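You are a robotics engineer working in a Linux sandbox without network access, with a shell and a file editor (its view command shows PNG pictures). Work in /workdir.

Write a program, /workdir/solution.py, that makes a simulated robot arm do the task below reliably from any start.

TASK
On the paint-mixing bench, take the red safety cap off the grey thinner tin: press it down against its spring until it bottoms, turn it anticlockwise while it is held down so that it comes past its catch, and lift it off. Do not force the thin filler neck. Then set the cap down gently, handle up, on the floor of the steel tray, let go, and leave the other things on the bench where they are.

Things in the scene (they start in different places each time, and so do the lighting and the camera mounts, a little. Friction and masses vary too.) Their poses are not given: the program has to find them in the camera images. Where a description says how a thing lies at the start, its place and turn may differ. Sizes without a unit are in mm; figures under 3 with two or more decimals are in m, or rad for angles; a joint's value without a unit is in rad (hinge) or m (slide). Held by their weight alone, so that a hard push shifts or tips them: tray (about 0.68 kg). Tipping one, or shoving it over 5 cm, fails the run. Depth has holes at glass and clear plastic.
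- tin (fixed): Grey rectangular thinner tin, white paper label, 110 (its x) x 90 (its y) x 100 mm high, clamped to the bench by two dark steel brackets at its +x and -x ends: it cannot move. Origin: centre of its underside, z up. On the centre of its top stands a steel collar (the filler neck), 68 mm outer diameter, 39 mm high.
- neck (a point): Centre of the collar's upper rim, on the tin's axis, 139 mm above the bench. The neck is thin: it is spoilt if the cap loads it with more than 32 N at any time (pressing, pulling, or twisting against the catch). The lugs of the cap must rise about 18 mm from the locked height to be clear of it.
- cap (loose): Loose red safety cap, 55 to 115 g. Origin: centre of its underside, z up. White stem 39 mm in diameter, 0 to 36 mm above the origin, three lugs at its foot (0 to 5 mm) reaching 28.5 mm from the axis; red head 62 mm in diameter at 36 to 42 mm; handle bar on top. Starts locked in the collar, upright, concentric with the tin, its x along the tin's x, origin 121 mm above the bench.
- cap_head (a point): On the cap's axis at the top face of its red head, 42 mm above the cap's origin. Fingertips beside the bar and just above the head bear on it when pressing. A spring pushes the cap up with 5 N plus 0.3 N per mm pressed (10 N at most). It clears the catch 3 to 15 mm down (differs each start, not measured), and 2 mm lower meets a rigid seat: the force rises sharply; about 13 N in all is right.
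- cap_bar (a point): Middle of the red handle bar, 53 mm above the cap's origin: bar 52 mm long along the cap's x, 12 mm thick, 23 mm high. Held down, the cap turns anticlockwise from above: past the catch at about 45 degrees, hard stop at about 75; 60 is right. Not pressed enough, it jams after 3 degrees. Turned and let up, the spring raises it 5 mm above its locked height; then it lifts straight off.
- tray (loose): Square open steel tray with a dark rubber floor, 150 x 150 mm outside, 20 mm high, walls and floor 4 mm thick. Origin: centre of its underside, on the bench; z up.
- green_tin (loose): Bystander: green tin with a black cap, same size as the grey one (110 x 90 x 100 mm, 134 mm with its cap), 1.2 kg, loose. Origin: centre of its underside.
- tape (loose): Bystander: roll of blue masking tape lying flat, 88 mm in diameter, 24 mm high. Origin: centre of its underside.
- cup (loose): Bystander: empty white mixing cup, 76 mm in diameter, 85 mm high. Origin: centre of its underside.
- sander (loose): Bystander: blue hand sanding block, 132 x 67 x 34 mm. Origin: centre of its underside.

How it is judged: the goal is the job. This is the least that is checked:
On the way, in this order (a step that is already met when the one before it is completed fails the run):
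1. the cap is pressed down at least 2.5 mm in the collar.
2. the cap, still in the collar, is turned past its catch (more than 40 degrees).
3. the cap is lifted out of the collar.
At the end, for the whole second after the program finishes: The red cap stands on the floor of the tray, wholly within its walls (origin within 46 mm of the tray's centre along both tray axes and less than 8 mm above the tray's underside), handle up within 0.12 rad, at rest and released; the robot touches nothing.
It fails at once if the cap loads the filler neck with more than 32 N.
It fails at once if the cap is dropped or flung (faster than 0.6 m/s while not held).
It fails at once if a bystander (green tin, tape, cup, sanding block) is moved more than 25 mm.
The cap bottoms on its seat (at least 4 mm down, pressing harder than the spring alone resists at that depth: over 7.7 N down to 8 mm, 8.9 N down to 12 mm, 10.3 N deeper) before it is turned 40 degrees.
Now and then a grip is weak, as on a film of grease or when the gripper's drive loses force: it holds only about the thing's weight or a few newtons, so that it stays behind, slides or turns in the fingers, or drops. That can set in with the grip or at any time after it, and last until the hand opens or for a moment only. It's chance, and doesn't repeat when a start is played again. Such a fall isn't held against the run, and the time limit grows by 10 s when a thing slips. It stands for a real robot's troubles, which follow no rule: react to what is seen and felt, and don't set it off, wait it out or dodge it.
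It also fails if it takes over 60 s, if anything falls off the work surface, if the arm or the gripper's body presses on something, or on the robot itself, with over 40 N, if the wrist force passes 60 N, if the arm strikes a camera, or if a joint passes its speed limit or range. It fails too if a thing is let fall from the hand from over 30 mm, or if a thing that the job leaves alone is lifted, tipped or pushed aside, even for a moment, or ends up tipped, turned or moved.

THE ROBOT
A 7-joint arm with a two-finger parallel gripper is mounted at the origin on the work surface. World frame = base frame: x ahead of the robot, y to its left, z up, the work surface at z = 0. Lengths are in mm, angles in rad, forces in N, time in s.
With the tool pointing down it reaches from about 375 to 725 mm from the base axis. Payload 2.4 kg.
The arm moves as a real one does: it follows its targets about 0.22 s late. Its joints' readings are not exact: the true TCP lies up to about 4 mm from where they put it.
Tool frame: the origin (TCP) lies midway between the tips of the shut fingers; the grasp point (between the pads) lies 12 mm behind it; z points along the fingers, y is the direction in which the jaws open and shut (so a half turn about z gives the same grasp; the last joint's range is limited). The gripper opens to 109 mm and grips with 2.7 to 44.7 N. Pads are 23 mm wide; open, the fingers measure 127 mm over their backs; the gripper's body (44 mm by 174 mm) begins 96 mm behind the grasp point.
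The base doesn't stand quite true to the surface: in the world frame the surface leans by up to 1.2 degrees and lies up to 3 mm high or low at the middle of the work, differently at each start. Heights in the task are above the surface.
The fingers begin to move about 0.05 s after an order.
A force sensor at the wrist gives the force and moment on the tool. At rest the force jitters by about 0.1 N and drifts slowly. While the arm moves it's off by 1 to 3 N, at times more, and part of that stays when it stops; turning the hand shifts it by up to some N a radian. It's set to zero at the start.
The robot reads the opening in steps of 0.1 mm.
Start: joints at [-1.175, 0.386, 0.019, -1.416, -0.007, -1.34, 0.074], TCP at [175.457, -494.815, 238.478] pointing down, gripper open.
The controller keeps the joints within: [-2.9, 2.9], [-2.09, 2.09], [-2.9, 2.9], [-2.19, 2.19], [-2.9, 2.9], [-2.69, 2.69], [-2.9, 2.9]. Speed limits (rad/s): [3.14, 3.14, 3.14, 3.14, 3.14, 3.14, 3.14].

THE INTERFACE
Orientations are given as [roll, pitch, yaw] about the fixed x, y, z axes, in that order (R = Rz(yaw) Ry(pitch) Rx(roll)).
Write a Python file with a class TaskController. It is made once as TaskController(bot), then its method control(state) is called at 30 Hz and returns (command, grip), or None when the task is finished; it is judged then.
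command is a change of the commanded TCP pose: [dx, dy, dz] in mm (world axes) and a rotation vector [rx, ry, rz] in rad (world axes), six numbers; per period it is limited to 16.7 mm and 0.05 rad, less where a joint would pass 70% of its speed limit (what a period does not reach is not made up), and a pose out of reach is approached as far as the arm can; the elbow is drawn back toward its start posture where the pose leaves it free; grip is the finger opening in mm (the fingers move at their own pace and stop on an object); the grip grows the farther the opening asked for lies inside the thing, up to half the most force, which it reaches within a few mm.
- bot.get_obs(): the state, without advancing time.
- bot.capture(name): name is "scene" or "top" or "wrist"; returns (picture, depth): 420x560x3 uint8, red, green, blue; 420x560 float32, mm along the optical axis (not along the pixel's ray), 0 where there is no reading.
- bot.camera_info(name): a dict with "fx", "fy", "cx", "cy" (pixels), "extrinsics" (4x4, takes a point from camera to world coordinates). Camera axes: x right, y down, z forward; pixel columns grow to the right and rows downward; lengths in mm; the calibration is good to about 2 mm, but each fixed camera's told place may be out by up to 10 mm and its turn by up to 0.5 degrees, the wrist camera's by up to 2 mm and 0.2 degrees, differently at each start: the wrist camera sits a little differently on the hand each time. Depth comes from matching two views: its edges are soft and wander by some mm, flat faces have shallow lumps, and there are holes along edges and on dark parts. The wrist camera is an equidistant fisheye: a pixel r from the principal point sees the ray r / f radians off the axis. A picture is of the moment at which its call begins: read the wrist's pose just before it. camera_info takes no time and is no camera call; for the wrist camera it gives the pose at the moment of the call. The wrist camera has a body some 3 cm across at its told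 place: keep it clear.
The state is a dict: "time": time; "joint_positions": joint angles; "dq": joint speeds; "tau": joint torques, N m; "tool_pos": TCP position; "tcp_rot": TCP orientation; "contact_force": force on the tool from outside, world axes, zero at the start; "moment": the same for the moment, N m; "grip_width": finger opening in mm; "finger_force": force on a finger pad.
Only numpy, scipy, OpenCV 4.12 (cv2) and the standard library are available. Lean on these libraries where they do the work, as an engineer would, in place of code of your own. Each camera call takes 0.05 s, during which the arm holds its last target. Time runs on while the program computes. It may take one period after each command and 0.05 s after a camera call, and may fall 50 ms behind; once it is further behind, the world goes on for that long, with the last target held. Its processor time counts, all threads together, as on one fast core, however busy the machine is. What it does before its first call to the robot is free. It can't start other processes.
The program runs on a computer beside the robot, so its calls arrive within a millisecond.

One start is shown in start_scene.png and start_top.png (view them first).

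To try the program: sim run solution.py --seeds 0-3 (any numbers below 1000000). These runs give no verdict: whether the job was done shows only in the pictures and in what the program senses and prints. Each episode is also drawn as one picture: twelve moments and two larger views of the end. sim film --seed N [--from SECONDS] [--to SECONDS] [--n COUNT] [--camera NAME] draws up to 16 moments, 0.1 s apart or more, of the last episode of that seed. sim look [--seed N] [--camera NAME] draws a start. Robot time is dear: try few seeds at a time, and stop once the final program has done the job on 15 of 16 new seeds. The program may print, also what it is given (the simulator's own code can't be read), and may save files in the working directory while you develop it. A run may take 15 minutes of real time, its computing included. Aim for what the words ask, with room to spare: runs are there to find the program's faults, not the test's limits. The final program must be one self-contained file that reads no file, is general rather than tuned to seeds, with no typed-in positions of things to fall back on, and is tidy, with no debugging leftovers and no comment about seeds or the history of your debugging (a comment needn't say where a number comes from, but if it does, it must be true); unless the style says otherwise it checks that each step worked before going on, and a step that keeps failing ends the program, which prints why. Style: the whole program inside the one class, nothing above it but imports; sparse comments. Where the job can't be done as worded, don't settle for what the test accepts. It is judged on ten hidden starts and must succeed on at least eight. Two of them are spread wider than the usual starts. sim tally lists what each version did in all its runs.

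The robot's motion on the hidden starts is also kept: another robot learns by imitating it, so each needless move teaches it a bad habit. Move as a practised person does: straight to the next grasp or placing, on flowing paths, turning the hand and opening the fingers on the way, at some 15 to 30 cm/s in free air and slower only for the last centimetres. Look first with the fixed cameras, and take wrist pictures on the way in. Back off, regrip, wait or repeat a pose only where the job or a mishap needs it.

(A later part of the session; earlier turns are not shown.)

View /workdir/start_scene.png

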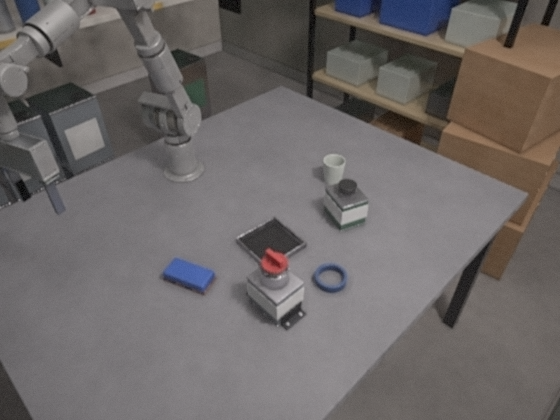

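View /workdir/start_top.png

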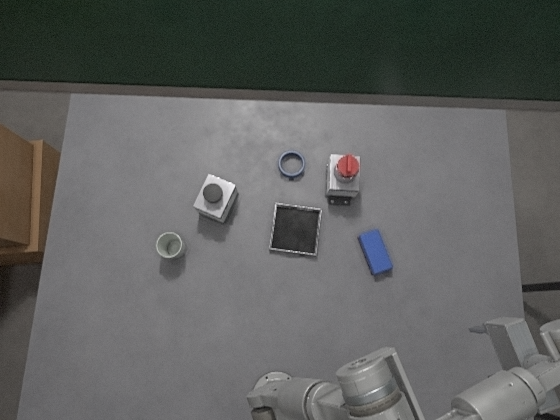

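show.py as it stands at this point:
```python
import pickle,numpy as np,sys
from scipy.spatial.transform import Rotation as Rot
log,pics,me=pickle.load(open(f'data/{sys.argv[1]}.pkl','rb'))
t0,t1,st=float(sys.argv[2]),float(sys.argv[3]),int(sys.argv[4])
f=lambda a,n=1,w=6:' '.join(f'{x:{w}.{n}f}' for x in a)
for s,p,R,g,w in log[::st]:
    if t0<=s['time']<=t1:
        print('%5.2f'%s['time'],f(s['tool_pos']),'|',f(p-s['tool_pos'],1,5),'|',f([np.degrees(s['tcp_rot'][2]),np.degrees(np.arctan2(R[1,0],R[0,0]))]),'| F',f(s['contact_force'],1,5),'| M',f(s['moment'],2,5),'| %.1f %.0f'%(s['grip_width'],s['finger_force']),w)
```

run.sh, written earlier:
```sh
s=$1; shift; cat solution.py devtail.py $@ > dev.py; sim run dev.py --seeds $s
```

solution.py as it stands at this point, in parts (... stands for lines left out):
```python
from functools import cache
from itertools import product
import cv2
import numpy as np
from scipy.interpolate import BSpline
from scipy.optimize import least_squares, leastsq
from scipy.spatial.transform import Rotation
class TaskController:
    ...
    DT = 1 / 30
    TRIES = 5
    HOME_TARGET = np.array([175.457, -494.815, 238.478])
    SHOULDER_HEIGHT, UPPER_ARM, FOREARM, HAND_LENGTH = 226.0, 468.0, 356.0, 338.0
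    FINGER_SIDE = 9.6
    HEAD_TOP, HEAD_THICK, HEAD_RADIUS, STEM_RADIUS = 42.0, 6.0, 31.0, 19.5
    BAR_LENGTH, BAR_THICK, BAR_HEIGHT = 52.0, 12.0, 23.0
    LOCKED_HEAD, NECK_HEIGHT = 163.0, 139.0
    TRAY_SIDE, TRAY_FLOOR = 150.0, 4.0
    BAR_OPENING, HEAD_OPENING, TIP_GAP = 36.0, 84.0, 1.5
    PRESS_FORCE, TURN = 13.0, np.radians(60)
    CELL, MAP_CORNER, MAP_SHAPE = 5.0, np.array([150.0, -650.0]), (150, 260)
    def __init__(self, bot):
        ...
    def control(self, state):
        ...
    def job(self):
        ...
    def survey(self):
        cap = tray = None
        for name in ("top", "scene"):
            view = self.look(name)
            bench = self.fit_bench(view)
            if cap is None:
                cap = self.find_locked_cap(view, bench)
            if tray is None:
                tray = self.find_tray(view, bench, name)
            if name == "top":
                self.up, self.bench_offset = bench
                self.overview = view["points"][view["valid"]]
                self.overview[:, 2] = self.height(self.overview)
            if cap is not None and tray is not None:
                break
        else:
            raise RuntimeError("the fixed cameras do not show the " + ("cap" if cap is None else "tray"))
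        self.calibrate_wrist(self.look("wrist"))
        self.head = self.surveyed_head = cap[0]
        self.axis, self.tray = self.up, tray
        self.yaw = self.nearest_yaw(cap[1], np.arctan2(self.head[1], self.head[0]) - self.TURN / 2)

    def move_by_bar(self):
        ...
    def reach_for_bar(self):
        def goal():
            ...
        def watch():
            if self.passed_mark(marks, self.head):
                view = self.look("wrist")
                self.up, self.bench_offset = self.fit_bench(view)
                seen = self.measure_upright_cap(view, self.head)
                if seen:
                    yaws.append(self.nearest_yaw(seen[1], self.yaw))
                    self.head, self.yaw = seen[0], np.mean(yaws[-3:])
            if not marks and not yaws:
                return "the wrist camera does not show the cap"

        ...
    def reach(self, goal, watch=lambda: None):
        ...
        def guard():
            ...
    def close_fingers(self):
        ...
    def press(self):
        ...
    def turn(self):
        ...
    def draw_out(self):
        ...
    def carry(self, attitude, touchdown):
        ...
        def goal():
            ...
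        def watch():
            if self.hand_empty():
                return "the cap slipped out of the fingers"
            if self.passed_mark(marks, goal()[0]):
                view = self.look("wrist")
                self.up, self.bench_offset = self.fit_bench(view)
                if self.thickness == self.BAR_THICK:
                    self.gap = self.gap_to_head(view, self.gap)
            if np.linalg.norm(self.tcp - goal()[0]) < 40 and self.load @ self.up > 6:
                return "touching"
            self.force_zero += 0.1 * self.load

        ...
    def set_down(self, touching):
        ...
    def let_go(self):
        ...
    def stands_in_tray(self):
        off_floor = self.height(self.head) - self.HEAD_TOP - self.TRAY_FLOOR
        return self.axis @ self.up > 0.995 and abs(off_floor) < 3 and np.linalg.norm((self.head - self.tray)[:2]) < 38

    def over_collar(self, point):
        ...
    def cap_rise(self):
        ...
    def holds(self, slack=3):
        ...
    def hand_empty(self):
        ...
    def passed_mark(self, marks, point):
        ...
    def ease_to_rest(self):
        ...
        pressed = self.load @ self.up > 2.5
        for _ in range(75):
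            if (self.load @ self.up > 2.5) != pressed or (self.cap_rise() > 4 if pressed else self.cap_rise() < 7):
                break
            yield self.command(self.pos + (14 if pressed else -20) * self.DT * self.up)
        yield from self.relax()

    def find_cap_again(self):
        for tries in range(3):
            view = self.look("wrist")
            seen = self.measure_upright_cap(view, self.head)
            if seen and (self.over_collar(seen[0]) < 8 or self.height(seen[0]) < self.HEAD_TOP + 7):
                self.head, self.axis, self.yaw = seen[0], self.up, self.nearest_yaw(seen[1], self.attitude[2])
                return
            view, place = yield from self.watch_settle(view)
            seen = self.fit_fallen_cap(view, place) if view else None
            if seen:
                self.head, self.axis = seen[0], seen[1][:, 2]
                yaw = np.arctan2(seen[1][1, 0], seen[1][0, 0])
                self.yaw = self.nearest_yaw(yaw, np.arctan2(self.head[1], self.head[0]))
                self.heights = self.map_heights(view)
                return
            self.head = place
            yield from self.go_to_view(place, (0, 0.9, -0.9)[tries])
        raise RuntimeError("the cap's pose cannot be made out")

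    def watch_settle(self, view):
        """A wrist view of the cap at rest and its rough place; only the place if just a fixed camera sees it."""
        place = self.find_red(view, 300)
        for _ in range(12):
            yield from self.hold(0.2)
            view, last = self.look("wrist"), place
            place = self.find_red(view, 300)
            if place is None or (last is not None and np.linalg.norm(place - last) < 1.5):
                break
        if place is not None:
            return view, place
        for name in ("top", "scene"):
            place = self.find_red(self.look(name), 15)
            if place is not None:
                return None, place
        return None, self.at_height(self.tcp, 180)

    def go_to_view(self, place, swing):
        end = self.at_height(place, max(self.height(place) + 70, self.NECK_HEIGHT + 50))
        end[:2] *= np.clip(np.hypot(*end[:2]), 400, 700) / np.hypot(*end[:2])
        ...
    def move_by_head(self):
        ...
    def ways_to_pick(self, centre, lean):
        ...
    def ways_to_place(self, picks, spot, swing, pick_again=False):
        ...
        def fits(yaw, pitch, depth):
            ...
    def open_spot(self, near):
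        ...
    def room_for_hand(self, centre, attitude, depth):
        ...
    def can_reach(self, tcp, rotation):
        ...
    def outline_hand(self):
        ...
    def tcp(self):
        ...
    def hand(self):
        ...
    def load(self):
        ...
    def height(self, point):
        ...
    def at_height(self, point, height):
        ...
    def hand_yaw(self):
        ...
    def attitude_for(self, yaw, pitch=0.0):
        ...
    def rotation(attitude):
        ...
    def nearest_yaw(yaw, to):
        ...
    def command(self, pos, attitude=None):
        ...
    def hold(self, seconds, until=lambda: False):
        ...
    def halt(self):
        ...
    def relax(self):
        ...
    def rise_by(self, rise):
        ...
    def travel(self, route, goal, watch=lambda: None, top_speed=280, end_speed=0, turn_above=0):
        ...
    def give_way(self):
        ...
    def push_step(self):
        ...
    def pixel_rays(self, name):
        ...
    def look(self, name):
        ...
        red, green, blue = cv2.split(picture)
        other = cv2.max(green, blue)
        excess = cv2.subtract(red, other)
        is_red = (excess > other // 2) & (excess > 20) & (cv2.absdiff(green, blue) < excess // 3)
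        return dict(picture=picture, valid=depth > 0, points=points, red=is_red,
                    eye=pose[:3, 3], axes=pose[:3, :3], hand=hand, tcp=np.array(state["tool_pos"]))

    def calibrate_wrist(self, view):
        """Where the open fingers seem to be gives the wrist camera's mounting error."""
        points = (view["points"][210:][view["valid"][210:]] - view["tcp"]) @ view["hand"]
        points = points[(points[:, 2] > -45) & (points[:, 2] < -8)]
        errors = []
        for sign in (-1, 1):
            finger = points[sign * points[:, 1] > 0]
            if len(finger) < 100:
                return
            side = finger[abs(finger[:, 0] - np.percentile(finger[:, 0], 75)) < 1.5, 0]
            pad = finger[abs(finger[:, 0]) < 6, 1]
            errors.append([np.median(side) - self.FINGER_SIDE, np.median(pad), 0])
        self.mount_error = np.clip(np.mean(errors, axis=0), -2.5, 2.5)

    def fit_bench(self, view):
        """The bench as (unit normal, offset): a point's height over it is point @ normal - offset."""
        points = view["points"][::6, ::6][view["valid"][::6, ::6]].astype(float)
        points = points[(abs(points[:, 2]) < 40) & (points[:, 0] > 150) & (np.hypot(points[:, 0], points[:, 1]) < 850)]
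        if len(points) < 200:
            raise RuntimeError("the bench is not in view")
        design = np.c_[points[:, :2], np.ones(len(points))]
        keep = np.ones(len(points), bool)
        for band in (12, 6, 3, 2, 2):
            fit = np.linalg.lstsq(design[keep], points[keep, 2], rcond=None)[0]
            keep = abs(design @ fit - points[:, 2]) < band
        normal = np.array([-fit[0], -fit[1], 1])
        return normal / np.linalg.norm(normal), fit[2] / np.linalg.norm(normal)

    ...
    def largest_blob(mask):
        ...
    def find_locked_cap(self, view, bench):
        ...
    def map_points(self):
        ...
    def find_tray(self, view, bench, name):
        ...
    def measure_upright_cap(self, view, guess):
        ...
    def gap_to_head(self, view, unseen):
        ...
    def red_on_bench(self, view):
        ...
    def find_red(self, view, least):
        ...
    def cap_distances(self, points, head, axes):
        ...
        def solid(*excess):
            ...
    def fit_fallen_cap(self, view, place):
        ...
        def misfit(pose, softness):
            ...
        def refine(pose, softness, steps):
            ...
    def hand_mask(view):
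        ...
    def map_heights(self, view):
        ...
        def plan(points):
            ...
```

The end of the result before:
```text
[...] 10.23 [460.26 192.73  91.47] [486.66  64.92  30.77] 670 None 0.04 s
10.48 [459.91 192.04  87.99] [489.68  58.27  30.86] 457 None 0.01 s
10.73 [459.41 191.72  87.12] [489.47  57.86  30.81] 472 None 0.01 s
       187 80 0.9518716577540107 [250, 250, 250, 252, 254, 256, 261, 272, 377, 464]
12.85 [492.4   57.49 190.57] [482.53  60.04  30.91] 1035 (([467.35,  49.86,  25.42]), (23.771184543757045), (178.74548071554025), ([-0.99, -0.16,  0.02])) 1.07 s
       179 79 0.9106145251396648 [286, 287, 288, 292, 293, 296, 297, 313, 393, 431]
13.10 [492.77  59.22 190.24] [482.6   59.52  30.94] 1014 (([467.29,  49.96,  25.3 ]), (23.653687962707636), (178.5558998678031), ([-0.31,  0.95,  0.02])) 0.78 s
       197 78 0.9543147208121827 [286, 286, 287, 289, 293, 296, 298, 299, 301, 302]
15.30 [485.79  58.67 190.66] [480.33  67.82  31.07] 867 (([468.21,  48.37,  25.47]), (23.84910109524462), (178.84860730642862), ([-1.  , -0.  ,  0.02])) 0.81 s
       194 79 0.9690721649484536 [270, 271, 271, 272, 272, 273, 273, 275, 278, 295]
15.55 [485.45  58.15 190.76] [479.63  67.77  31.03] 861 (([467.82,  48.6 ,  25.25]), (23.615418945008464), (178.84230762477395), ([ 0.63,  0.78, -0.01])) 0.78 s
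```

```bash
cd /workdir; python3 - <<'E'
s=open('solution.py').read()
def rep(a,b,n=1):
    global s
    assert s.count(a)==n,(s.count(a),a)
    s=s.replace(a,b)
def between(a,b,new):
    global s
    i=s.index(a);j=s.index(b,i); s=s[:i]+new+s[j:]
rep('''                view = self.look("wrist")
                self.up, self.bench_offset = self.fit_bench(view)
''','''                view = self.look_at_bench()
''',2)
rep('''    def calibrate_wrist''','''    def look_at_bench(self):
        view = self.look("wrist")
        self.up, self.bench_offset = self.fit_bench(view) or (self.up, self.bench_offset)
        return view

    def calibrate_wrist''')
rep('''        if len(points) < 200:
            raise RuntimeError("the bench is not in view")
''','''        if len(points) < 600:
            return None
''')
between('        cap = tray = None\n','        self.calibrate_wrist(self','''        cap = tray = self.overview = None
        for name in ("top", "scene"):
            view = self.look(name)
            bench = self.fit_bench(view)
            if bench is None:
                continue
            if self.overview is None:
                self.up, self.bench_offset = bench
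                self.overview = view["points"][view["valid"]]
                self.overview[:, 2] = self.height(self.overview)
            cap = cap or self.find_locked_cap(view, bench)
            tray = self.find_tray(view, bench, name) if tray is None else tray
            if cap and tray is not None:
                break
        else:
            raise RuntimeError("the fixed cameras do not show the " + ("tray" if cap else "cap"))
''')
between('    def find_cap_again','    def watch_settle','''    def find_cap_again(self):
        for swing in (0, 1.2, -1.2, None):
            view = self.look_at_bench()
            if self.see_standing(view, self.head):
                return
            view, place = yield from self.watch_settle(view)
            if view and (self.see_standing(view, place) or self.see_fallen(view, place)):
                return
            if swing is not None:
                yield from self.go_to_view(place, swing)
        raise RuntimeError("the cap cannot be found again")

    def see_standing(self, view, guess):
        seen = self.measure_upright_cap(view, guess)
        if not seen or (self.over_collar(seen[0]) > 8 and self.height(seen[0]) > self.HEAD_TOP + 8):
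            return False
        self.head, self.axis, self.yaw = seen[0], self.up, self.grasp_yaw(seen[1])
        return True

    def see_fallen(self, view, place):
        seen = self.fit_fallen_cap(view, place)
        if not seen:
            return False
        self.head, axes = seen
        self.axis, self.yaw = axes[:, 2], self.grasp_yaw(np.arctan2(axes[1, 0], axes[0, 0]))
        self.heights = self.map_heights(view)
        return True

    def grasp_yaw(self, bar_yaw):
        """Of the two hand yaws that fit the bar, the nearer one, unless the last joint would run out of range."""
        azimuth = np.arctan2(self.head[1], self.head[0])
        return self.nearest_yaw(bar_yaw, np.clip(self.attitude[2], azimuth - 0.8, azimuth + 0.8))

''')
rep('''        self.head, self.axis, self.yaw = seen[0], self.up, self.grasp_yaw(seen[1])
''','''        self.head, self.axis = seen[0], self.up
        self.yaw = self.grasp_yaw(seen[1])
''')
rep('abs(off_floor) < 3 ','abs(off_floor) < 4 ')
open('solution.py','w').write(s)
E
cat > i_late.py <<'E'
TRIGGER=lambda c,s,w: 'carry' in w and s['tool_pos'][2]<150
ENDS=lambda c,s: s['time']>c.t_inj+0.15
HIDE=True; LOOSE=13.5
E
cat > i_slide.py <<'E'
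TRIGGER=lambda c,s,w: 'carry' in w and np.linalg.norm((s['tool_pos']-c.locked_head)[:2])>40
ENDS=lambda c,s: s['time']>c.t_inj+0.09
HIDE=True; LOOSE=12.3
E
cat > i_turn.py <<'E'
TRIGGER=lambda c,s,w: w.endswith('turn') and c.hand_yaw()-c.locked_yaw>0.3
ENDS=lambda c,s: False
HIDE=False; LOOSE=17
E
sh run.sh 6 inj.py i_drop.py; sh run.sh 9 inj.py i_late.py; sh run.sh 10 inj.py i_slide.py; sh run.sh 11 inj.py i_turn.py
```

```text
seed 6: ran (20.78 s, 0.63 s of it while the program computed)
  peaks (forces smoothed over 0.04 s; joint_speed as a share of its limit): {'wrist_N': 17.74, 'joint_speed': 0.68}
  printed:
    D 100
    inject at 9.38 [538.13628827 230.06230145 213.74011189]
    9.8 s: the cap slipped out of the fingers
    Done: the cap stands in the tray.
    log r18510201 t=19.04
seed 6 drawn, picture: /workdir/pics/film_18_6.png
1 run
seed 9: ran (18.75 s, 0.33 s of it while the program computed)
  peaks (forces smoothed over 0.04 s; joint_speed as a share of its limit): {'wrist_N': 16.15, 'joint_speed': 0.33}
  printed:
    inject at 8.40 [566.29690405  36.53706708 144.18519225]
    8.7 s: the cap slipped out of the fingers
    Done: the cap stands in the tray.
    log r18626409 t=17.40
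seed 9 drawn, picture: /workdir/pics/film_19_9.png
1 run
seed 10: ran (13.57 s, 0.07 s of it while the program computed)
  peaks (forces smoothed over 0.04 s; joint_speed as a share of its limit): {'wrist_N': 18.26, 'joint_speed': 0.3}
  printed:
    inject at 9.12 [575.15890086 160.43602925 210.24290497]
    Done: the cap stands in the tray.
    log r18697629 t=12.15
seed 10 drawn, picture: /workdir/pics/film_20_10.png
1 run
seed 11: ran (15.47 s, 0.06 s of it while the program computed)
  peaks (forces smoothed over 0.04 s; joint_speed as a share of its limit): {'wrist_N': 18.09, 'joint_speed': 0.29}
  printed:
    inject at 5.92 [580.85800944  90.67359513 152.14905336]
    6.1 s: the cap slipped while being turned
    Done: the cap stands in the tray.
    log r18820989 t=14.12
seed 11 drawn, picture: /workdir/pics/film_21_11.png
1 run
```

View /workdir/pics/film_18_6.png

View /workdir/pics/film_19_9.png

```bash
cd /workdir; python3 show.py r18510201 9.2 20 6; echo;  python3 show.py r18626409 8.2 10 3; echo; python3 show.py r18697629 9 12 3; echo;  python3 show.py r18820989 5.8 11 3
```

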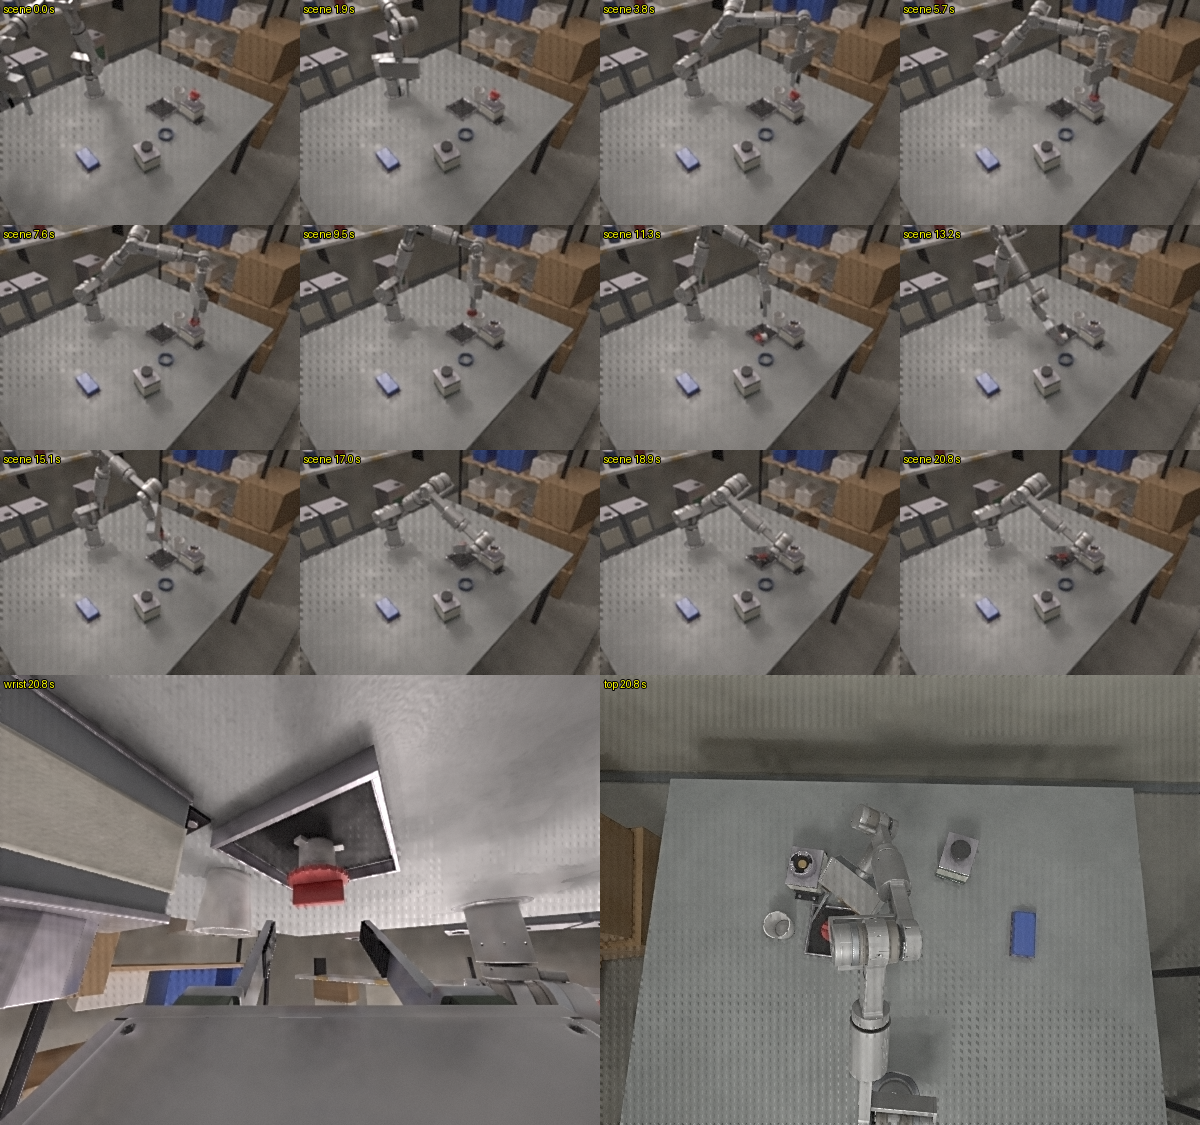

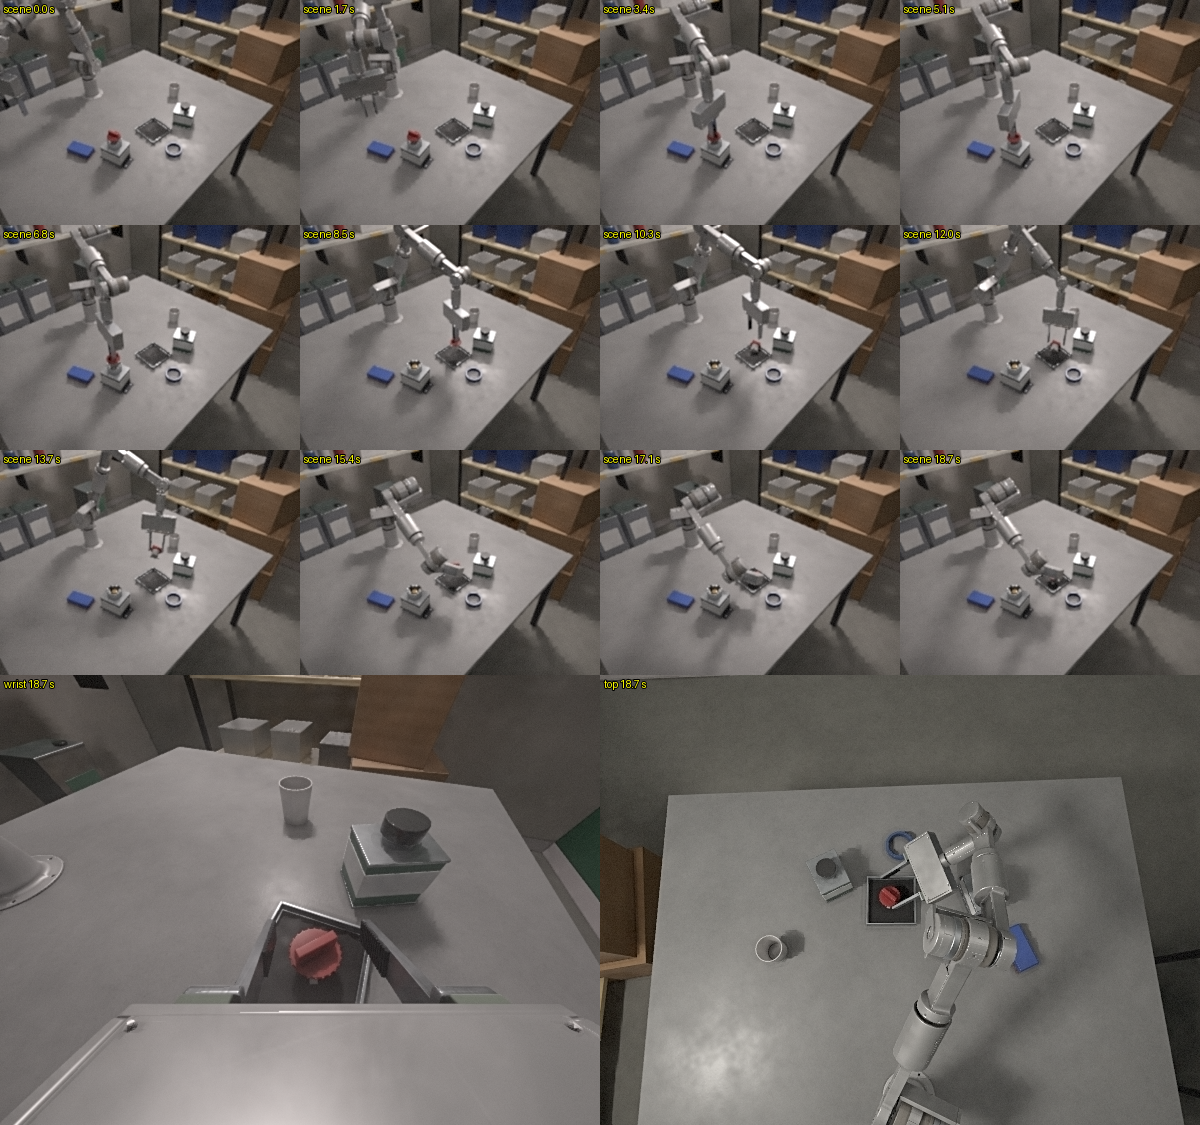

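```text
 9.35  545.6  233.8  214.2 | -54.1 -28.3 -13.2 |   53.1   52.7 | F   0.5   0.1  -1.6 | M -0.03  0.01 -0.03 | 12.0 22 move_by_bar/carry/travel
 9.55  502.3  212.6  204.7 | -38.8 -20.0 -41.2 |   53.1   52.7 | F  -1.2  -0.1   0.5 | M -0.04  0.03 -0.03 | 12.0 22 move_by_bar/carry/travel
 9.80  469.0  197.1  162.6 |  -8.4  -5.4 -22.2 |   53.0   52.7 | F  -1.0  -0.8   0.8 | M -0.04  0.08 -0.03 | 6.9 0 halt
10.00  462.7  193.8  149.7 |  -1.6  -2.3  13.0 |   52.9   52.7 | F  -0.8  -0.1  -0.7 | M  0.01 -0.01 -0.03 | 3.6 0 let_go/hold
10.25  460.8  191.7  160.8 |   0.3  -0.1   2.0 |   52.8   52.7 | F  -0.7  -0.6   0.2 | M -0.02  0.01 -0.04 | 34.2 0 find_cap_again/watch_settle/hold
10.50  460.9  191.5  162.5 |   0.2   0.1   0.3 |   52.8   52.7 | F  -1.0  -0.4   0.2 | M -0.03  0.02 -0.04 | 36.0 0 find_cap_again/watch_settle/hold
10.99  461.1  191.6  163.4 |   0.1  -0.1   2.8 |   52.8   52.7 | F  -1.4  -0.5   0.1 | M -0.02  0.03 -0.06 | 36.0 0 move_by_head/reach/travel
11.19  461.2  191.6  165.9 |   5.8  -8.1  19.3 |   52.9   54.2 | F  -0.0  -1.1  -0.8 | M -0.05 -0.01 -0.02 | 56.7 0 move_by_head/reach/travel
11.39  468.4  187.5  180.3 |  13.5 -25.9   6.0 |   54.5   58.4 | F  -1.6   0.6   0.7 | M -0.00  0.03 -0.04 | 82.0 0 move_by_head/reach/travel
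11.59  478.3  168.6  184.4 |  17.1 -26.9  -4.7 |   58.1   62.4 | F  -0.8  -1.9   1.2 | M -0.18  0.09 -0.03 | 84.0 0 move_by_head/reach/travel
11.79  492.0  142.7  178.5 |   6.8  -6.6 -28.6 |   61.3   63.2 | F  -0.6  -4.3   1.5 | M -0.51  0.19 -0.04 | 84.0 0 move_by_head/reach/travel
11.99  499.8  133.5  155.7 |  -1.2   1.8 -52.7 |   62.9   63.2 | F  -1.2  -2.2   0.9 | M -0.30  0.16 -0.03 | 84.0 0 move_by_head/reach/travel
12.19  501.7  131.3  114.7 |  -3.9   4.1 -49.7 |   63.4   63.2 | F  -0.6  -0.3   0.6 | M -0.31  0.18 -0.03 | 84.0 0 move_by_head/reach/travel
12.39  501.6  131.1   76.1 |  -4.2   4.5 -36.7 |   63.5   63.2 | F  -1.1  -0.0   0.1 | M -0.31  0.18 -0.02 | 84.0 0 move_by_head/reach/travel
12.59  501.5  130.8   47.9 |  -4.4   4.8 -21.4 |   63.5   63.2 | F   0.3  -2.1   0.1 | M -0.34  0.15 -0.03 | 84.0 0 move_by_head/reach/travel
12.79  499.0  133.0   31.9 |  -1.8   2.6  -5.4 |   63.2   63.2 | F  -1.7  -0.8   0.0 | M -0.34  0.18 -0.03 | 84.0 0 move_by_head/reach/hold
12.99  497.6  135.2   27.7 |  -0.5   0.4  -1.1 |   63.3   63.2 | F  -0.9  -0.6  -0.2 | M -0.31  0.16 -0.01 | 72.7 0 move_by_head/close_fingers
13.24  497.5  136.1   27.1 |  -0.2  -0.5   5.3 |   63.2   63.2 | F  -1.1  -1.0   2.5 | M -0.16  0.11  0.00 | 61.2 23 move_by_head/carry/travel
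13.44  494.3  135.1   29.8 |   3.5   0.3  31.0 |   62.9   63.2 | F  -1.8  -0.4  -2.0 | M -0.41  0.26  0.02 | 61.2 22 move_by_head/carry/travel
13.64  496.4  135.4   55.6 |   2.3  -0.1  52.7 |   62.8   63.2 | F   0.0  -0.2  -1.9 | M -0.42  0.21 -0.02 | 61.2 22 move_by_head/carry/travel
13.84  497.8  136.7   97.2 |   1.6  -1.6  47.8 |   62.9   63.2 | F  -0.1  -1.5   0.7 | M -0.40  0.20 -0.01 | 61.2 22 move_by_head/carry/travel
14.04  496.3  141.1  134.8 |   3.4  -6.1  30.0 |   63.5   63.1 | F  -0.8  -1.3  -0.9 | M -0.41  0.23 -0.01 | 61.2 22 move_by_head/carry/travel
14.24  497.5  139.0  158.6 |   2.5  -4.1  19.1 |   63.2   59.6 | F  -0.8  -1.0  -0.4 | M -0.39  0.21 -0.02 | 61.2 22 move_by_head/carry/travel
14.44  498.1  137.7  174.2 |   2.2  -2.8  16.3 |   60.1   52.1 | F  -1.4   1.0  -1.9 | M -0.40  0.21 -0.00 | 61.2 22 move_by_head/carry/travel
14.64  498.6  137.7  189.0 |   1.9  -2.9  14.3 |   53.5   42.3 | F  -0.5  -0.7  -1.7 | M -0.40  0.14 -0.01 | 61.2 22 move_by_head/carry/travel
14.84  499.2  137.8  201.9 |  -3.2   3.2   9.2 |   44.2   32.2 | F  -1.4  -0.4  -1.1 | M -0.41  0.10 -0.00 | 61.2 22 move_by_head/carry/travel
15.04  497.0  141.3  210.1 |  -8.5   9.9   2.5 |   33.8   22.8 | F  -1.7  -0.9   0.6 | M -0.45  0.01 -0.01 | 61.2 22 move_by_head/carry/travel
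15.24  490.4  149.6  212.9 |  -9.5  11.9   0.3 |   24.4   14.3 | F  -0.9   0.8  -0.7 | M -0.42 -0.08 -0.01 | 61.2 22 move_by_head/carry/travel
15.44  482.7  160.2  213.7 |  -9.5  11.6  -0.9 |   15.9    6.0 | F  -1.5   0.6  -2.0 | M -0.41 -0.19 -0.00 | 61.2 22 move_by_head/carry/travel
15.64  475.0  170.6  213.0 |  -8.8  10.4  -5.3 |    7.7   -3.2 | F  -0.5   0.8  -0.5 | M -0.43 -0.26 -0.02 | 61.2 22 move_by_head/carry/travel
15.84  468.0  180.0  208.7 |  -7.0   7.9 -10.4 |   -1.2  -14.0 | F  -0.6  -1.2  -0.9 | M -0.42 -0.36  0.00 | 61.2 22 move_by_head/carry/travel
16.04  462.5  187.2  200.2 |  -5.0   5.1 -13.4 |  -11.4  -25.7 | F  -1.7   0.1   0.7 | M -0.42 -0.44  0.01 | 61.2 22 move_by_head/carry/travel
16.24  458.7  192.2  189.2 |  -3.3   2.8 -14.7 |  -22.7  -34.9 | F  -0.7  -0.8  -0.0 | M -0.44 -0.51  0.01 | 61.2 22 move_by_head/carry/travel
16.44  455.8  196.5  177.2 |  -1.9   0.3 -16.0 |  -32.1  -37.7 | F   0.1   0.8   0.1 | M -0.42 -0.50  0.00 | 61.2 22 move_by_head/carry/travel
16.64  454.9  198.2  163.8 |  -2.4  -0.3 -33.3 |  -36.2  -37.7 | F   0.4  -1.4   0.3 | M -0.40 -0.51  0.01 | 61.2 22 move_by_head/carry/travel
16.84  453.5  198.4  135.2 |  -1.8  -0.3 -45.5 |  -37.4  -37.7 | F  -0.4   0.7  -0.1 | M -0.40 -0.54  0.01 | 61.2 22 move_by_head/carry/travel
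17.04  452.4  198.4   97.9 |  -1.2  -0.2 -36.8 |  -37.7  -37.7 | F  -1.4  -1.8  -1.5 | M -0.44 -0.56  0.01 | 61.2 22 move_by_head/carry/travel
17.29  451.7  196.7   64.1 |  -0.8   1.5 -19.7 |  -38.1  -37.7 | F  -1.7  -0.4  -1.0 | M -0.46 -0.56  0.04 | 61.2 22 move_by_head/carry/travel
17.49  451.1  197.5   48.4 |  -0.3   0.8  -7.0 |  -37.9  -37.7 | F   0.7   0.2  -0.7 | M -0.44 -0.56  0.01 | 61.2 22 move_by_head/carry/set_down
17.69  450.6  198.9   42.7 |   0.2  -0.6  -3.3 |  -37.6  -37.7 | F  -0.7   0.3  -1.0 | M -0.42 -0.55  0.01 | 61.2 22 move_by_head/carry/set_down
17.89  450.3  198.9   41.2 |   0.5  -0.6   0.3 |  -37.2  -37.7 | F   0.0  -0.9   4.2 | M  0.01  0.02  0.09 | 61.2 22 move_by_head/carry/set_down/let_go/hold
18.09  450.6  198.1   39.7 |   0.3   0.2   3.8 |  -37.7  -37.7 | F  -0.6  -0.1   0.0 | M -0.35 -0.44  0.02 | 77.1 0 move_by_head/carry/set_down/rise_by/travel
18.29  449.9  199.1   42.1 |   1.4  -1.0  23.0 |  -37.8  -37.7 | F  -0.2  -0.0   0.0 | M -0.35 -0.46 -0.00 | 83.8 0 move_by_head/carry/set_down/rise_by/travel
18.49  450.2  198.4   60.6 |   1.5  -0.3  26.8 |  -37.8  -37.7 | F  -0.5   0.5   0.7 | M -0.34 -0.43  0.00 | 84.0 0 move_by_head/carry/set_down/rise_by/travel
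18.69  450.8  198.3   81.9 |   1.0  -0.3  13.8 |  -37.7  -37.7 | F   0.2  -0.2   1.2 | M -0.31 -0.43 -0.00 | 84.0 0 move_by_head/carry/set_down/rise_by/travel
18.94  451.4  198.5   94.1 |   0.4  -0.5   2.4 |  -37.7  -37.7 | F  -0.9   0.4   0.9 | M -0.32 -0.42 -0.01 | 84.0 0 find_cap_again/watch_settle/hold

 8.30  566.6   31.0  161.6 |  -2.8   1.8 -50.0 |   76.7   76.0 | F  -0.2   0.2  -0.7 | M  0.04 -0.03 -0.00 | 12.0 22 move_by_bar/carry/travel
 8.40  566.3   36.5  144.2 |  -2.6  -3.8 -51.2 |   76.6   76.0 | F  -0.9   0.4  -1.4 | M  0.03 -0.01 -0.01 | 12.0 22 move_by_bar/carry/travel
 8.50  565.3   38.4  124.8 |  -1.8  -5.7 -47.1 |   76.6   76.0 | F  -1.8   1.0   0.7 | M  0.01  0.02 -0.02 | 12.0 22 move_by_bar/carry/travel
 8.60  565.3   39.2  106.2 |  -1.8  -6.5 -37.7 |   76.5   76.0 | F  -1.6   0.5  -0.1 | M -0.00 -0.02 -0.01 | 13.4 0 move_by_bar/carry/travel
 8.75  564.6   39.3   84.6 |  -0.8  -6.5   8.0 |   76.5   76.0 | F  -1.0   0.3  -1.1 | M  0.01 -0.03  0.00 | 2.3 0 let_go/hold
 8.85  563.4   37.0   83.3 |   0.4  -4.3   9.4 |   76.4   76.0 | F  -0.1  -0.0  -0.7 | M -0.01 -0.03 -0.01 | 4.0 0 let_go/hold
 8.95  562.7   34.6   86.4 |   1.1  -1.8   6.3 |   76.2   76.0 | F  -0.9   0.5  -1.0 | M  0.00 -0.01 -0.02 | 16.8 0 let_go/hold
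 9.10  563.4   30.8   90.4 |   0.4   2.0   2.2 |   75.9   76.0 | F  -1.1  -0.5  -0.3 | M -0.04 -0.03 -0.03 | 34.2 0 find_cap_again/watch_settle/hold
 9.20  563.6   31.7   91.5 |   0.3   1.0   1.2 |   75.9   76.0 | F  -0.7   0.4  -0.0 | M  0.00 -0.01 -0.00 | 35.8 0 find_cap_again/watch_settle/hold
 9.58  563.8   32.7   92.7 |   0.1   0.0   3.5 |   76.1   76.0 | F  -0.7   0.0  -0.3 | M  0.01 -0.02 -0.00 | 36.0 0 move_by_head/reach/travel
 9.68  563.7   32.8   93.0 |   0.3   0.0  12.3 |   76.1   76.0 | F  -0.8   0.0  -0.8 | M  0.01 -0.02 -0.02 | 42.9 0 move_by_head/reach/travel
 9.78  563.6   32.8   96.4 |   0.4   0.4  24.2 |   76.1   76.0 | F  -0.7  -0.4   0.0 | M  0.01 -0.01  0.00 | 56.7 0 move_by_head/reach/travel
 9.88  563.8   32.8  104.4 |  -0.0   1.1  34.6 |   76.1   76.0 | F  -0.3  -0.5   0.0 | M  0.01 -0.02 -0.01 | 71.2 0 move_by_head/reach/travel
 9.98  564.1   33.2  117.4 |  -0.9   1.9  36.2 |   76.1   76.0 | F  -0.6   0.6  -0.4 | M  0.01 -0.02 -0.01 | 82.0 0 move_by_head/reach/travel

 9.05  585.5  170.6  208.6 | -41.5 -40.7   1.7 |   40.9   40.5 | F   0.0   0.6  -1.2 | M  0.02 -0.02  0.00 | 12.0 22 move_by_bar/carry/travel
 9.15  569.7  155.1  210.9 | -43.9 -42.4  -0.3 |   41.0   40.5 | F   0.9   1.3   0.2 | M  0.01 -0.01 -0.00 | 12.0 22 move_by_bar/carry/travel
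 9.25  552.6  138.5  212.1 | -45.0 -42.9  -1.7 |   41.0   40.5 | F   0.3  -0.9  -0.2 | M  0.01  0.00  0.00 | 12.0 8 move_by_bar/carry/travel
 9.35  534.8  121.3  212.7 | -45.4 -42.9  -4.2 |   41.0   40.5 | F   0.3  -1.3  -1.8 | M -0.00  0.01  0.02 | 12.0 22 move_by_bar/carry/travel
 9.45  516.5  104.0  212.6 | -45.0 -42.4  -8.4 |   41.0   40.5 | F   0.1  -1.3  -2.0 | M -0.01 -0.01  0.00 | 12.0 22 move_by_bar/carry/travel
 9.55  497.8   86.6  211.0 | -43.5 -41.0 -15.1 |   41.0   40.5 | F  -0.8   0.5  -0.7 | M -0.01  0.04  0.01 | 12.0 22 move_by_bar/carry/travel
 9.65  480.1   69.7  207.0 | -40.9 -38.0 -25.4 |   41.0   40.5 | F  -0.5   1.0  -0.2 | M -0.02  0.01  0.01 | 12.0 22 move_by_bar/carry/travel
 9.75  463.3   53.7  199.4 | -33.8 -30.6 -38.8 |   41.0   40.5 | F   0.2  -1.1   0.3 | M -0.03  0.03  0.01 | 12.0 22 move_by_bar/carry/travel
 9.85  448.6   39.9  186.5 | -22.1 -18.9 -50.0 |   41.0   40.5 | F  -1.2  -0.7   0.4 | M -0.03  0.04  0.01 | 12.0 22 move_by_bar/carry/travel
10.00  434.9   26.0  159.2 |  -8.7  -4.7 -47.8 |   40.7   40.5 | F  -1.9   0.3  -2.4 | M -0.01  0.02 -0.02 | 12.0 22 move_by_bar/carry/travel
10.10  431.0   22.1  142.3 |  -5.1  -0.7 -48.3 |   40.6   40.5 | F  -1.1  -1.6  -0.2 | M -0.03  0.01  0.00 | 12.0 22 move_by_bar/carry/travel
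10.20  429.2   22.0  123.7 |  -3.5  -0.4 -44.3 |   40.7   40.5 | F  -0.1  -0.4  -0.5 | M -0.01  0.00  0.02 | 12.0 22 move_by_bar/carry/travel
10.35  427.8   22.0   98.2 |  -2.4  -0.3 -32.5 |   40.8   40.5 | F   0.9  -0.7  -1.9 | M -0.01 -0.00 -0.01 | 12.0 22 move_by_bar/carry/travel
10.45  427.5   21.9   86.0 |  -2.1  -0.1 -28.0 |   40.8   40.5 | F   0.9  -1.7  -1.7 | M  0.01  0.00  0.01 | 12.0 22 move_by_bar/carry/travel
10.55  427.3   22.0   75.1 |  -2.0  -0.1 -21.4 |   40.8   40.5 | F   0.4  -1.0  -0.8 | M  0.00 -0.00  0.00 | 12.0 22 move_by_bar/carry/travel
10.65  426.7   22.0   65.6 |  -1.5  -0.1 -13.2 |   40.7   40.5 | F  -0.5  -0.5  -1.3 | M -0.01 -0.00  0.00 | 12.0 22 move_by_bar/carry/set_down
10.75  426.1   22.0   59.1 |  -0.8  -0.1  -7.6 |   40.7   40.5 | F  -0.5  -1.3   0.7 | M -0.01  0.00  0.01 | 12.0 22 move_by_bar/carry/set_down
10.85  425.7   22.0   55.4 |  -0.5  -0.0  -4.9 |   40.6   40.5 | F  -0.4  -0.5  -0.7 | M  0.00  0.01 -0.01 | 12.0 22 move_by_bar/carry/set_down
10.95  425.5   21.9   53.1 |  -0.3  -0.0  -3.6 |   40.6   40.5 | F   0.4   0.1  -1.0 | M -0.01 -0.01  0.01 | 12.0 22 move_by_bar/carry/set_down
11.05  425.4   21.9   51.5 |  -0.2  -0.0  -3.0 |   40.6   40.5 | F  -0.3  -0.4  -0.8 | M -0.00 -0.02  0.00 | 12.0 22 move_by_bar/carry/set_down
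11.15  425.3   21.9   50.2 |  -0.1   0.0  -2.7 |   40.6   40.5 | F   0.3  -0.4  -0.4 | M -0.00  0.01 -0.00 | 12.0 22 move_by_bar/carry/set_down
11.25  425.4   21.9   49.9 |  -0.1   0.0   0.3 |   40.6   40.5 | F  -1.0   0.2  10.9 | M  0.22  0.39  0.01 | 12.0 22 move_by_bar/carry/set_down/let_go/hold
11.35  426.0   22.0   49.4 |  -0.8  -0.1   0.8 |   40.6   40.5 | F   0.2  -0.3   0.1 | M  0.01  0.01  0.01 | 18.8 0 move_by_bar/carry/set_down/let_go/hold
11.45  425.4   21.9   49.5 |  -0.1  -0.0   2.8 |   40.6   40.5 | F   0.3  -0.3  -0.4 | M  0.00  0.01  0.02 | 31.8 0 move_by_bar/carry/set_down/rise_by/travel
11.55  424.1   21.8   49.6 |   1.3   0.1  10.7 |   40.6   40.5 | F   0.1   0.2  -0.1 | M  0.01 -0.00  0.01 | 35.5 0 move_by_bar/carry/set_down/rise_by/travel
11.65  422.8   21.6   51.2 |   2.8   0.1  22.7 |   40.6   40.5 | F  -0.1  -0.1  -0.9 | M  0.00 -0.00  0.01 | 35.9 0 move_by_bar/carry/set_down/rise_by/travel
11.75  423.8   21.6   58.2 |   2.1  -0.1  28.3 |   40.6   40.5 | F  -0.4   0.1  -0.6 | M -0.01 -0.00  0.00 | 36.0 0 move_by_bar/carry/set_down/rise_by/travel
11.85  425.0   21.6   69.3 |   1.0  -0.2  26.8 |   40.6   40.5 | F  -0.2  -0.7  -0.1 | M -0.01  0.00  0.00 | 36.0 0 move_by_bar/carry/set_down/rise_by/travel
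11.95  425.7   21.5   80.6 |   0.4  -0.2  20.9 |   40.6   40.5 | F   0.8  -0.9   0.4 | M  0.01 -0.01  0.01 | 36.0 0 move_by_bar/carry/set_down/rise_by/travel

 5.86  581.0   90.5  152.1 |  -3.3  -0.0  -1.7 |  -10.2    3.2 | F  -2.1  -2.0  18.0 | M -0.11  0.55 -0.08 | 12.0 33 move_by_bar/turn
 5.96  580.8   90.8  152.2 |  -3.3  -0.4  -1.7 |   -4.9    9.0 | F  -1.7  -1.1  15.4 | M -0.06  0.43 -0.07 | 12.0 32 move_by_bar/turn
 6.06  580.9   89.6  152.2 |  -3.4   0.7  -0.0 |    0.6   12.8 | F  -0.8  -2.1  14.7 | M -0.32  0.26 -0.05 | 15.7 9 halt
 6.16  581.1   89.2  152.2 |  -3.6   1.1   1.3 |    5.9   12.8 | F   0.8  -2.4  12.5 | M -0.30  0.05 -0.02 | 16.8 9 ease_to_rest
 6.26  580.9   89.3  152.3 |  -3.5   1.0   2.7 |    9.4   12.8 | F   1.0  -1.7   8.1 | M -0.32 -0.13 -0.04 | 16.9 6 ease_to_rest
 6.36  580.8   89.4  152.4 |  -3.3   1.0   4.0 |   11.1   12.8 | F   0.8  -1.9   6.7 | M -0.32 -0.12 -0.04 | 17.0 4 ease_to_rest
 6.46  580.6   89.3  152.7 |  -3.1   1.1   5.1 |   11.9   12.8 | F   1.7  -1.3   4.7 | M -0.25 -0.39 -0.02 | 17.0 3 ease_to_rest
 6.56  580.5   89.3  153.9 |  -3.1   1.1   5.3 |   12.2   12.8 | F   1.9  -0.8   5.2 | M -0.22 -0.42 -0.02 | 17.0 3 ease_to_rest
 6.66  579.1   89.2  154.8 |   0.0   0.0   0.0 |   12.4   12.4 | F   1.5  -1.1   1.9 | M -0.31 -0.34  0.00 | 17.0 1 ease_to_rest/relax
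 6.76  575.6   92.4  155.2 |   3.5  -3.2  -0.3 |   12.7   12.4 | F   0.4   0.7  -0.0 | M  0.02  0.01 -0.01 | 17.0 0 ease_to_rest/relax/hold
 6.86  576.1   93.3  155.6 |   3.0  -4.1  -0.8 |   12.7   12.4 | F   0.2   0.7  -0.1 | M  0.02  0.00 -0.00 | 17.0 0 ease_to_rest/relax/hold
 6.96  578.9   92.3  156.4 |   0.2  -3.1  -1.5 |   12.5   12.4 | F   1.6   0.3   0.2 | M  0.02 -0.05  0.01 | 17.0 0 let_go/hold
 7.06  579.1   90.1  156.2 |  -0.0  -0.9  -1.3 |   12.4   12.4 | F   0.2  -0.0   0.2 | M -0.01 -0.02 -0.01 | 23.9 0 let_go/hold
 7.21  579.0   89.7  155.5 |  -3.3   0.8   0.3 |   12.3   12.1 | F  -0.0   0.0   0.3 | M  0.01  0.00 -0.00 | 35.4 0 move_by_bar/reach_for_bar/reach/travel
 7.31  579.0   89.8  155.4 |  -3.3   0.7   0.4 |   12.2   12.1 | F  -0.0  -0.1   0.2 | M  0.01  0.00 -0.00 | 35.4 0 move_by_bar/close_fingers
 7.41  578.3   90.5  154.8 |  -2.6   0.0   1.0 |   12.1   12.1 | F  -0.1  -0.3   0.4 | M -0.10 -0.06 -0.00 | 24.7 0 move_by_bar/close_fingers
 7.51  577.3   90.9  154.6 |  -1.6  -0.3   1.2 |   12.0   12.1 | F   0.5   1.1  -0.9 | M  0.12 -0.08  0.01 | 12.0 22 move_by_bar/close_fingers
 7.61  577.2   90.9  154.7 |  -1.4  -0.4  -2.0 |   12.0   12.1 | F   2.0   0.3  -1.7 | M  0.07 -0.48  0.01 | 12.0 22 move_by_bar/press
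 7.71  577.1   90.8  154.7 |  -1.2  -0.3  -2.8 |   12.0   12.1 | F   2.3   0.2   2.0 | M  0.06 -0.46  0.01 | 12.0 22 move_by_bar/press
 7.81  577.1   90.8  154.6 |  -1.1  -0.2  -3.5 |   12.0   12.1 | F   2.1   0.2   5.4 | M  0.09 -0.33  0.01 | 12.0 22 move_by_bar/press
 7.91  577.1   90.8  154.4 |  -1.0  -0.2  -4.4 |   12.0   12.1 | F   1.5   0.1   5.9 | M  0.08 -0.26  0.01 | 12.0 22 move_by_bar/press
 8.01  577.1   90.7  154.3 |  -0.9  -0.2  -5.4 |   12.0   12.1 | F   1.1   0.2   6.0 | M  0.07 -0.18  0.02 | 12.0 22 move_by_bar/press
 8.11  577.0   90.8  154.1 |  -0.9  -0.2  -6.4 |   12.0   12.1 | F   1.1   0.3   6.1 | M  0.07 -0.12 -0.01 | 12.0 22 move_by_bar/press
 8.21  577.0   90.7  153.4 |  -0.8  -0.1  -6.9 |   11.7   12.1 | F   0.8  -0.1   6.1 | M  0.02 -0.06 -0.01 | 12.0 22 move_by_bar/press
 8.31  577.0   90.6  152.9 |  -0.8  -0.0  -6.8 |   11.8   12.1 | F   0.7   0.1  11.1 | M  0.13  0.09 -0.02 | 12.0 22 move_by_bar/press
 8.41  577.0   90.6  152.9 |  -0.8  -0.0  -6.4 |   11.8   12.6 | F   0.4   0.1  14.2 | M  0.16  0.12 -0.01 | 12.0 22 move_by_bar/turn
 8.51  577.0   90.6  152.9 |  -0.8  -0.0  -6.1 |   11.9   14.8 | F   0.6   0.1  15.2 | M  0.13  0.11 -0.03 | 12.0 22 move_by_bar/turn
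 8.61  577.0   90.6  152.9 |  -0.8  -0.0  -5.9 |   12.6   17.4 | F   0.2   0.1  15.5 | M  0.14  0.09 -0.04 | 12.0 22 move_by_bar/turn
 8.71  577.0   90.6  152.9 |  -0.9  -0.0  -5.7 |   14.1   20.0 | F  -0.2   0.2  15.4 | M  0.11  0.08 -0.05 | 12.0 22 move_by_bar/turn
 8.81  577.0   90.5  152.9 |  -0.9   0.0  -5.4 |   16.3   22.8 | F  -0.3  -0.2  16.4 | M  0.07  0.26 -0.04 | 12.0 22 move_by_bar/turn
 8.91  577.1   90.4  152.8 |  -0.9   0.1  -4.8 |   18.7   27.1 | F  -0.7  -0.3  18.1 | M  0.05  0.45 -0.06 | 12.0 22 move_by_bar/turn
 9.01  577.0   90.4  152.8 |  -0.9   0.2  -4.3 |   21.7   31.0 | F  -0.7  -0.6  17.8 | M  0.04  0.48 -0.05 | 12.0 22 move_by_bar/turn
 9.11  576.9   90.4  152.8 |  -0.8   0.2  -4.2 |   25.3   33.0 | F  -0.9  -0.8  16.2 | M  0.05  0.40 -0.03 | 12.0 22 move_by_bar/turn
 9.21  576.8   90.5  152.8 |  -0.8   0.0  -4.0 |   28.7   33.1 | F   0.7  -1.0  15.9 | M  0.04  0.30 -0.04 | 12.0 22 move_by_bar/turn
 9.31  576.8   90.7  152.8 |  -0.7  -0.1  -3.0 |   30.8   33.1 | F   0.0   0.7  14.7 | M  0.04  0.23 -0.03 | 12.0 22 move_by_bar/draw_out
 9.41  576.7   90.8  152.8 |  -0.7  -0.2   1.0 |   31.9   33.1 | F   0.5   0.7  14.0 | M  0.07  0.10 -0.02 | 12.0 22 move_by_bar/draw_out
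 9.51  576.7   90.7  152.9 |  -0.6  -0.1   5.9 |   32.4   33.1 | F   0.6   0.3   9.8 | M  0.02  0.04 -0.03 | 12.0 22 move_by_bar/draw_out
 9.61  576.3   90.6  153.9 |  -0.2   0.1   7.7 |   32.6   33.1 | F   2.1   0.6   5.1 | M  0.07 -0.46  0.00 | 12.0 22 move_by_bar/draw_out
 9.71  576.2   90.4  157.0 |   0.0   0.4   7.4 |   32.7   33.1 | F   2.1   0.2   4.0 | M -0.04 -0.47 -0.00 | 12.0 22 move_by_bar/draw_out
 9.81  576.0   90.0  159.9 |   0.3   0.8   7.3 |   32.8   33.1 | F   2.3  -0.5   3.6 | M -0.06 -0.46  0.00 | 12.0 22 move_by_bar/draw_out
 9.91  576.0   90.0  162.6 |   0.4   0.8   7.4 |   32.9   33.1 | F   1.6  -0.4   2.7 | M -0.08 -0.47  0.01 | 12.0 22 move_by_bar/draw_out
10.01  575.8   89.5  164.8 |   0.7   1.3   8.0 |   32.9   33.1 | F   2.2  -0.2  -1.3 | M -0.18 -0.51 -0.01 | 12.0 22 move_by_bar/draw_out
10.11  575.6   89.0  167.4 |   0.9   1.9   9.9 |   32.9   33.1 | F   2.4  -0.3  -0.9 | M -0.20 -0.40  0.00 | 12.0 22 move_by_bar/draw_out
10.21  575.8   89.5  171.0 |   0.8   1.4  12.0 |   32.9   33.1 | F   2.3  -1.2  -1.6 | M -0.19 -0.38 -0.01 | 12.0 22 move_by_bar/carry/travel
10.36  576.2   90.9  177.2 |   0.2   0.1  20.0 |   33.0   33.1 | F   2.0  -0.8  -1.4 | M -0.20 -0.39 -0.00 | 12.0 22 move_by_bar/carry/travel
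10.46  573.5   93.0  183.1 |  -4.9 -14.6  19.8 |   33.1   33.1 | F  -0.1   1.6  -1.4 | M  0.10  0.06 -0.00 | 12.0 22 move_by_bar/carry/travel
10.56  574.3   93.0  192.3 | -18.4 -34.7  12.1 |   33.4   33.1 | F   1.7   0.5  -0.4 | M  0.04 -0.07 -0.00 | 12.0 22 move_by_bar/carry/travel
10.66  569.6   84.1  199.8 | -27.0 -47.0   5.4 |   33.5   33.1 | F   0.5   1.1   0.5 | M  0.07 -0.02  0.01 | 12.0 22 move_by_bar/carry/travel
10.76  559.7   65.6  203.4 | -30.4 -49.7   2.4 |   33.3   33.1 | F   0.3   0.5  -1.3 | M  0.01 -0.01 -0.02 | 12.0 22 move_by_bar/carry/travel
10.86  548.1   45.8  205.4 | -32.1 -51.0   0.7 |   33.2   33.1 | F   0.1   0.0  -1.2 | M  0.02 -0.00 -0.01 | 12.0 22 move_by_bar/carry/travel
10.96  535.7   24.8  206.6 | -33.0 -51.3  -0.3 |   33.2   33.1 | F   1.5   0.8  -0.8 | M  0.01  0.01 -0.02 | 12.0 22 move_by_bar/carry/travel
```

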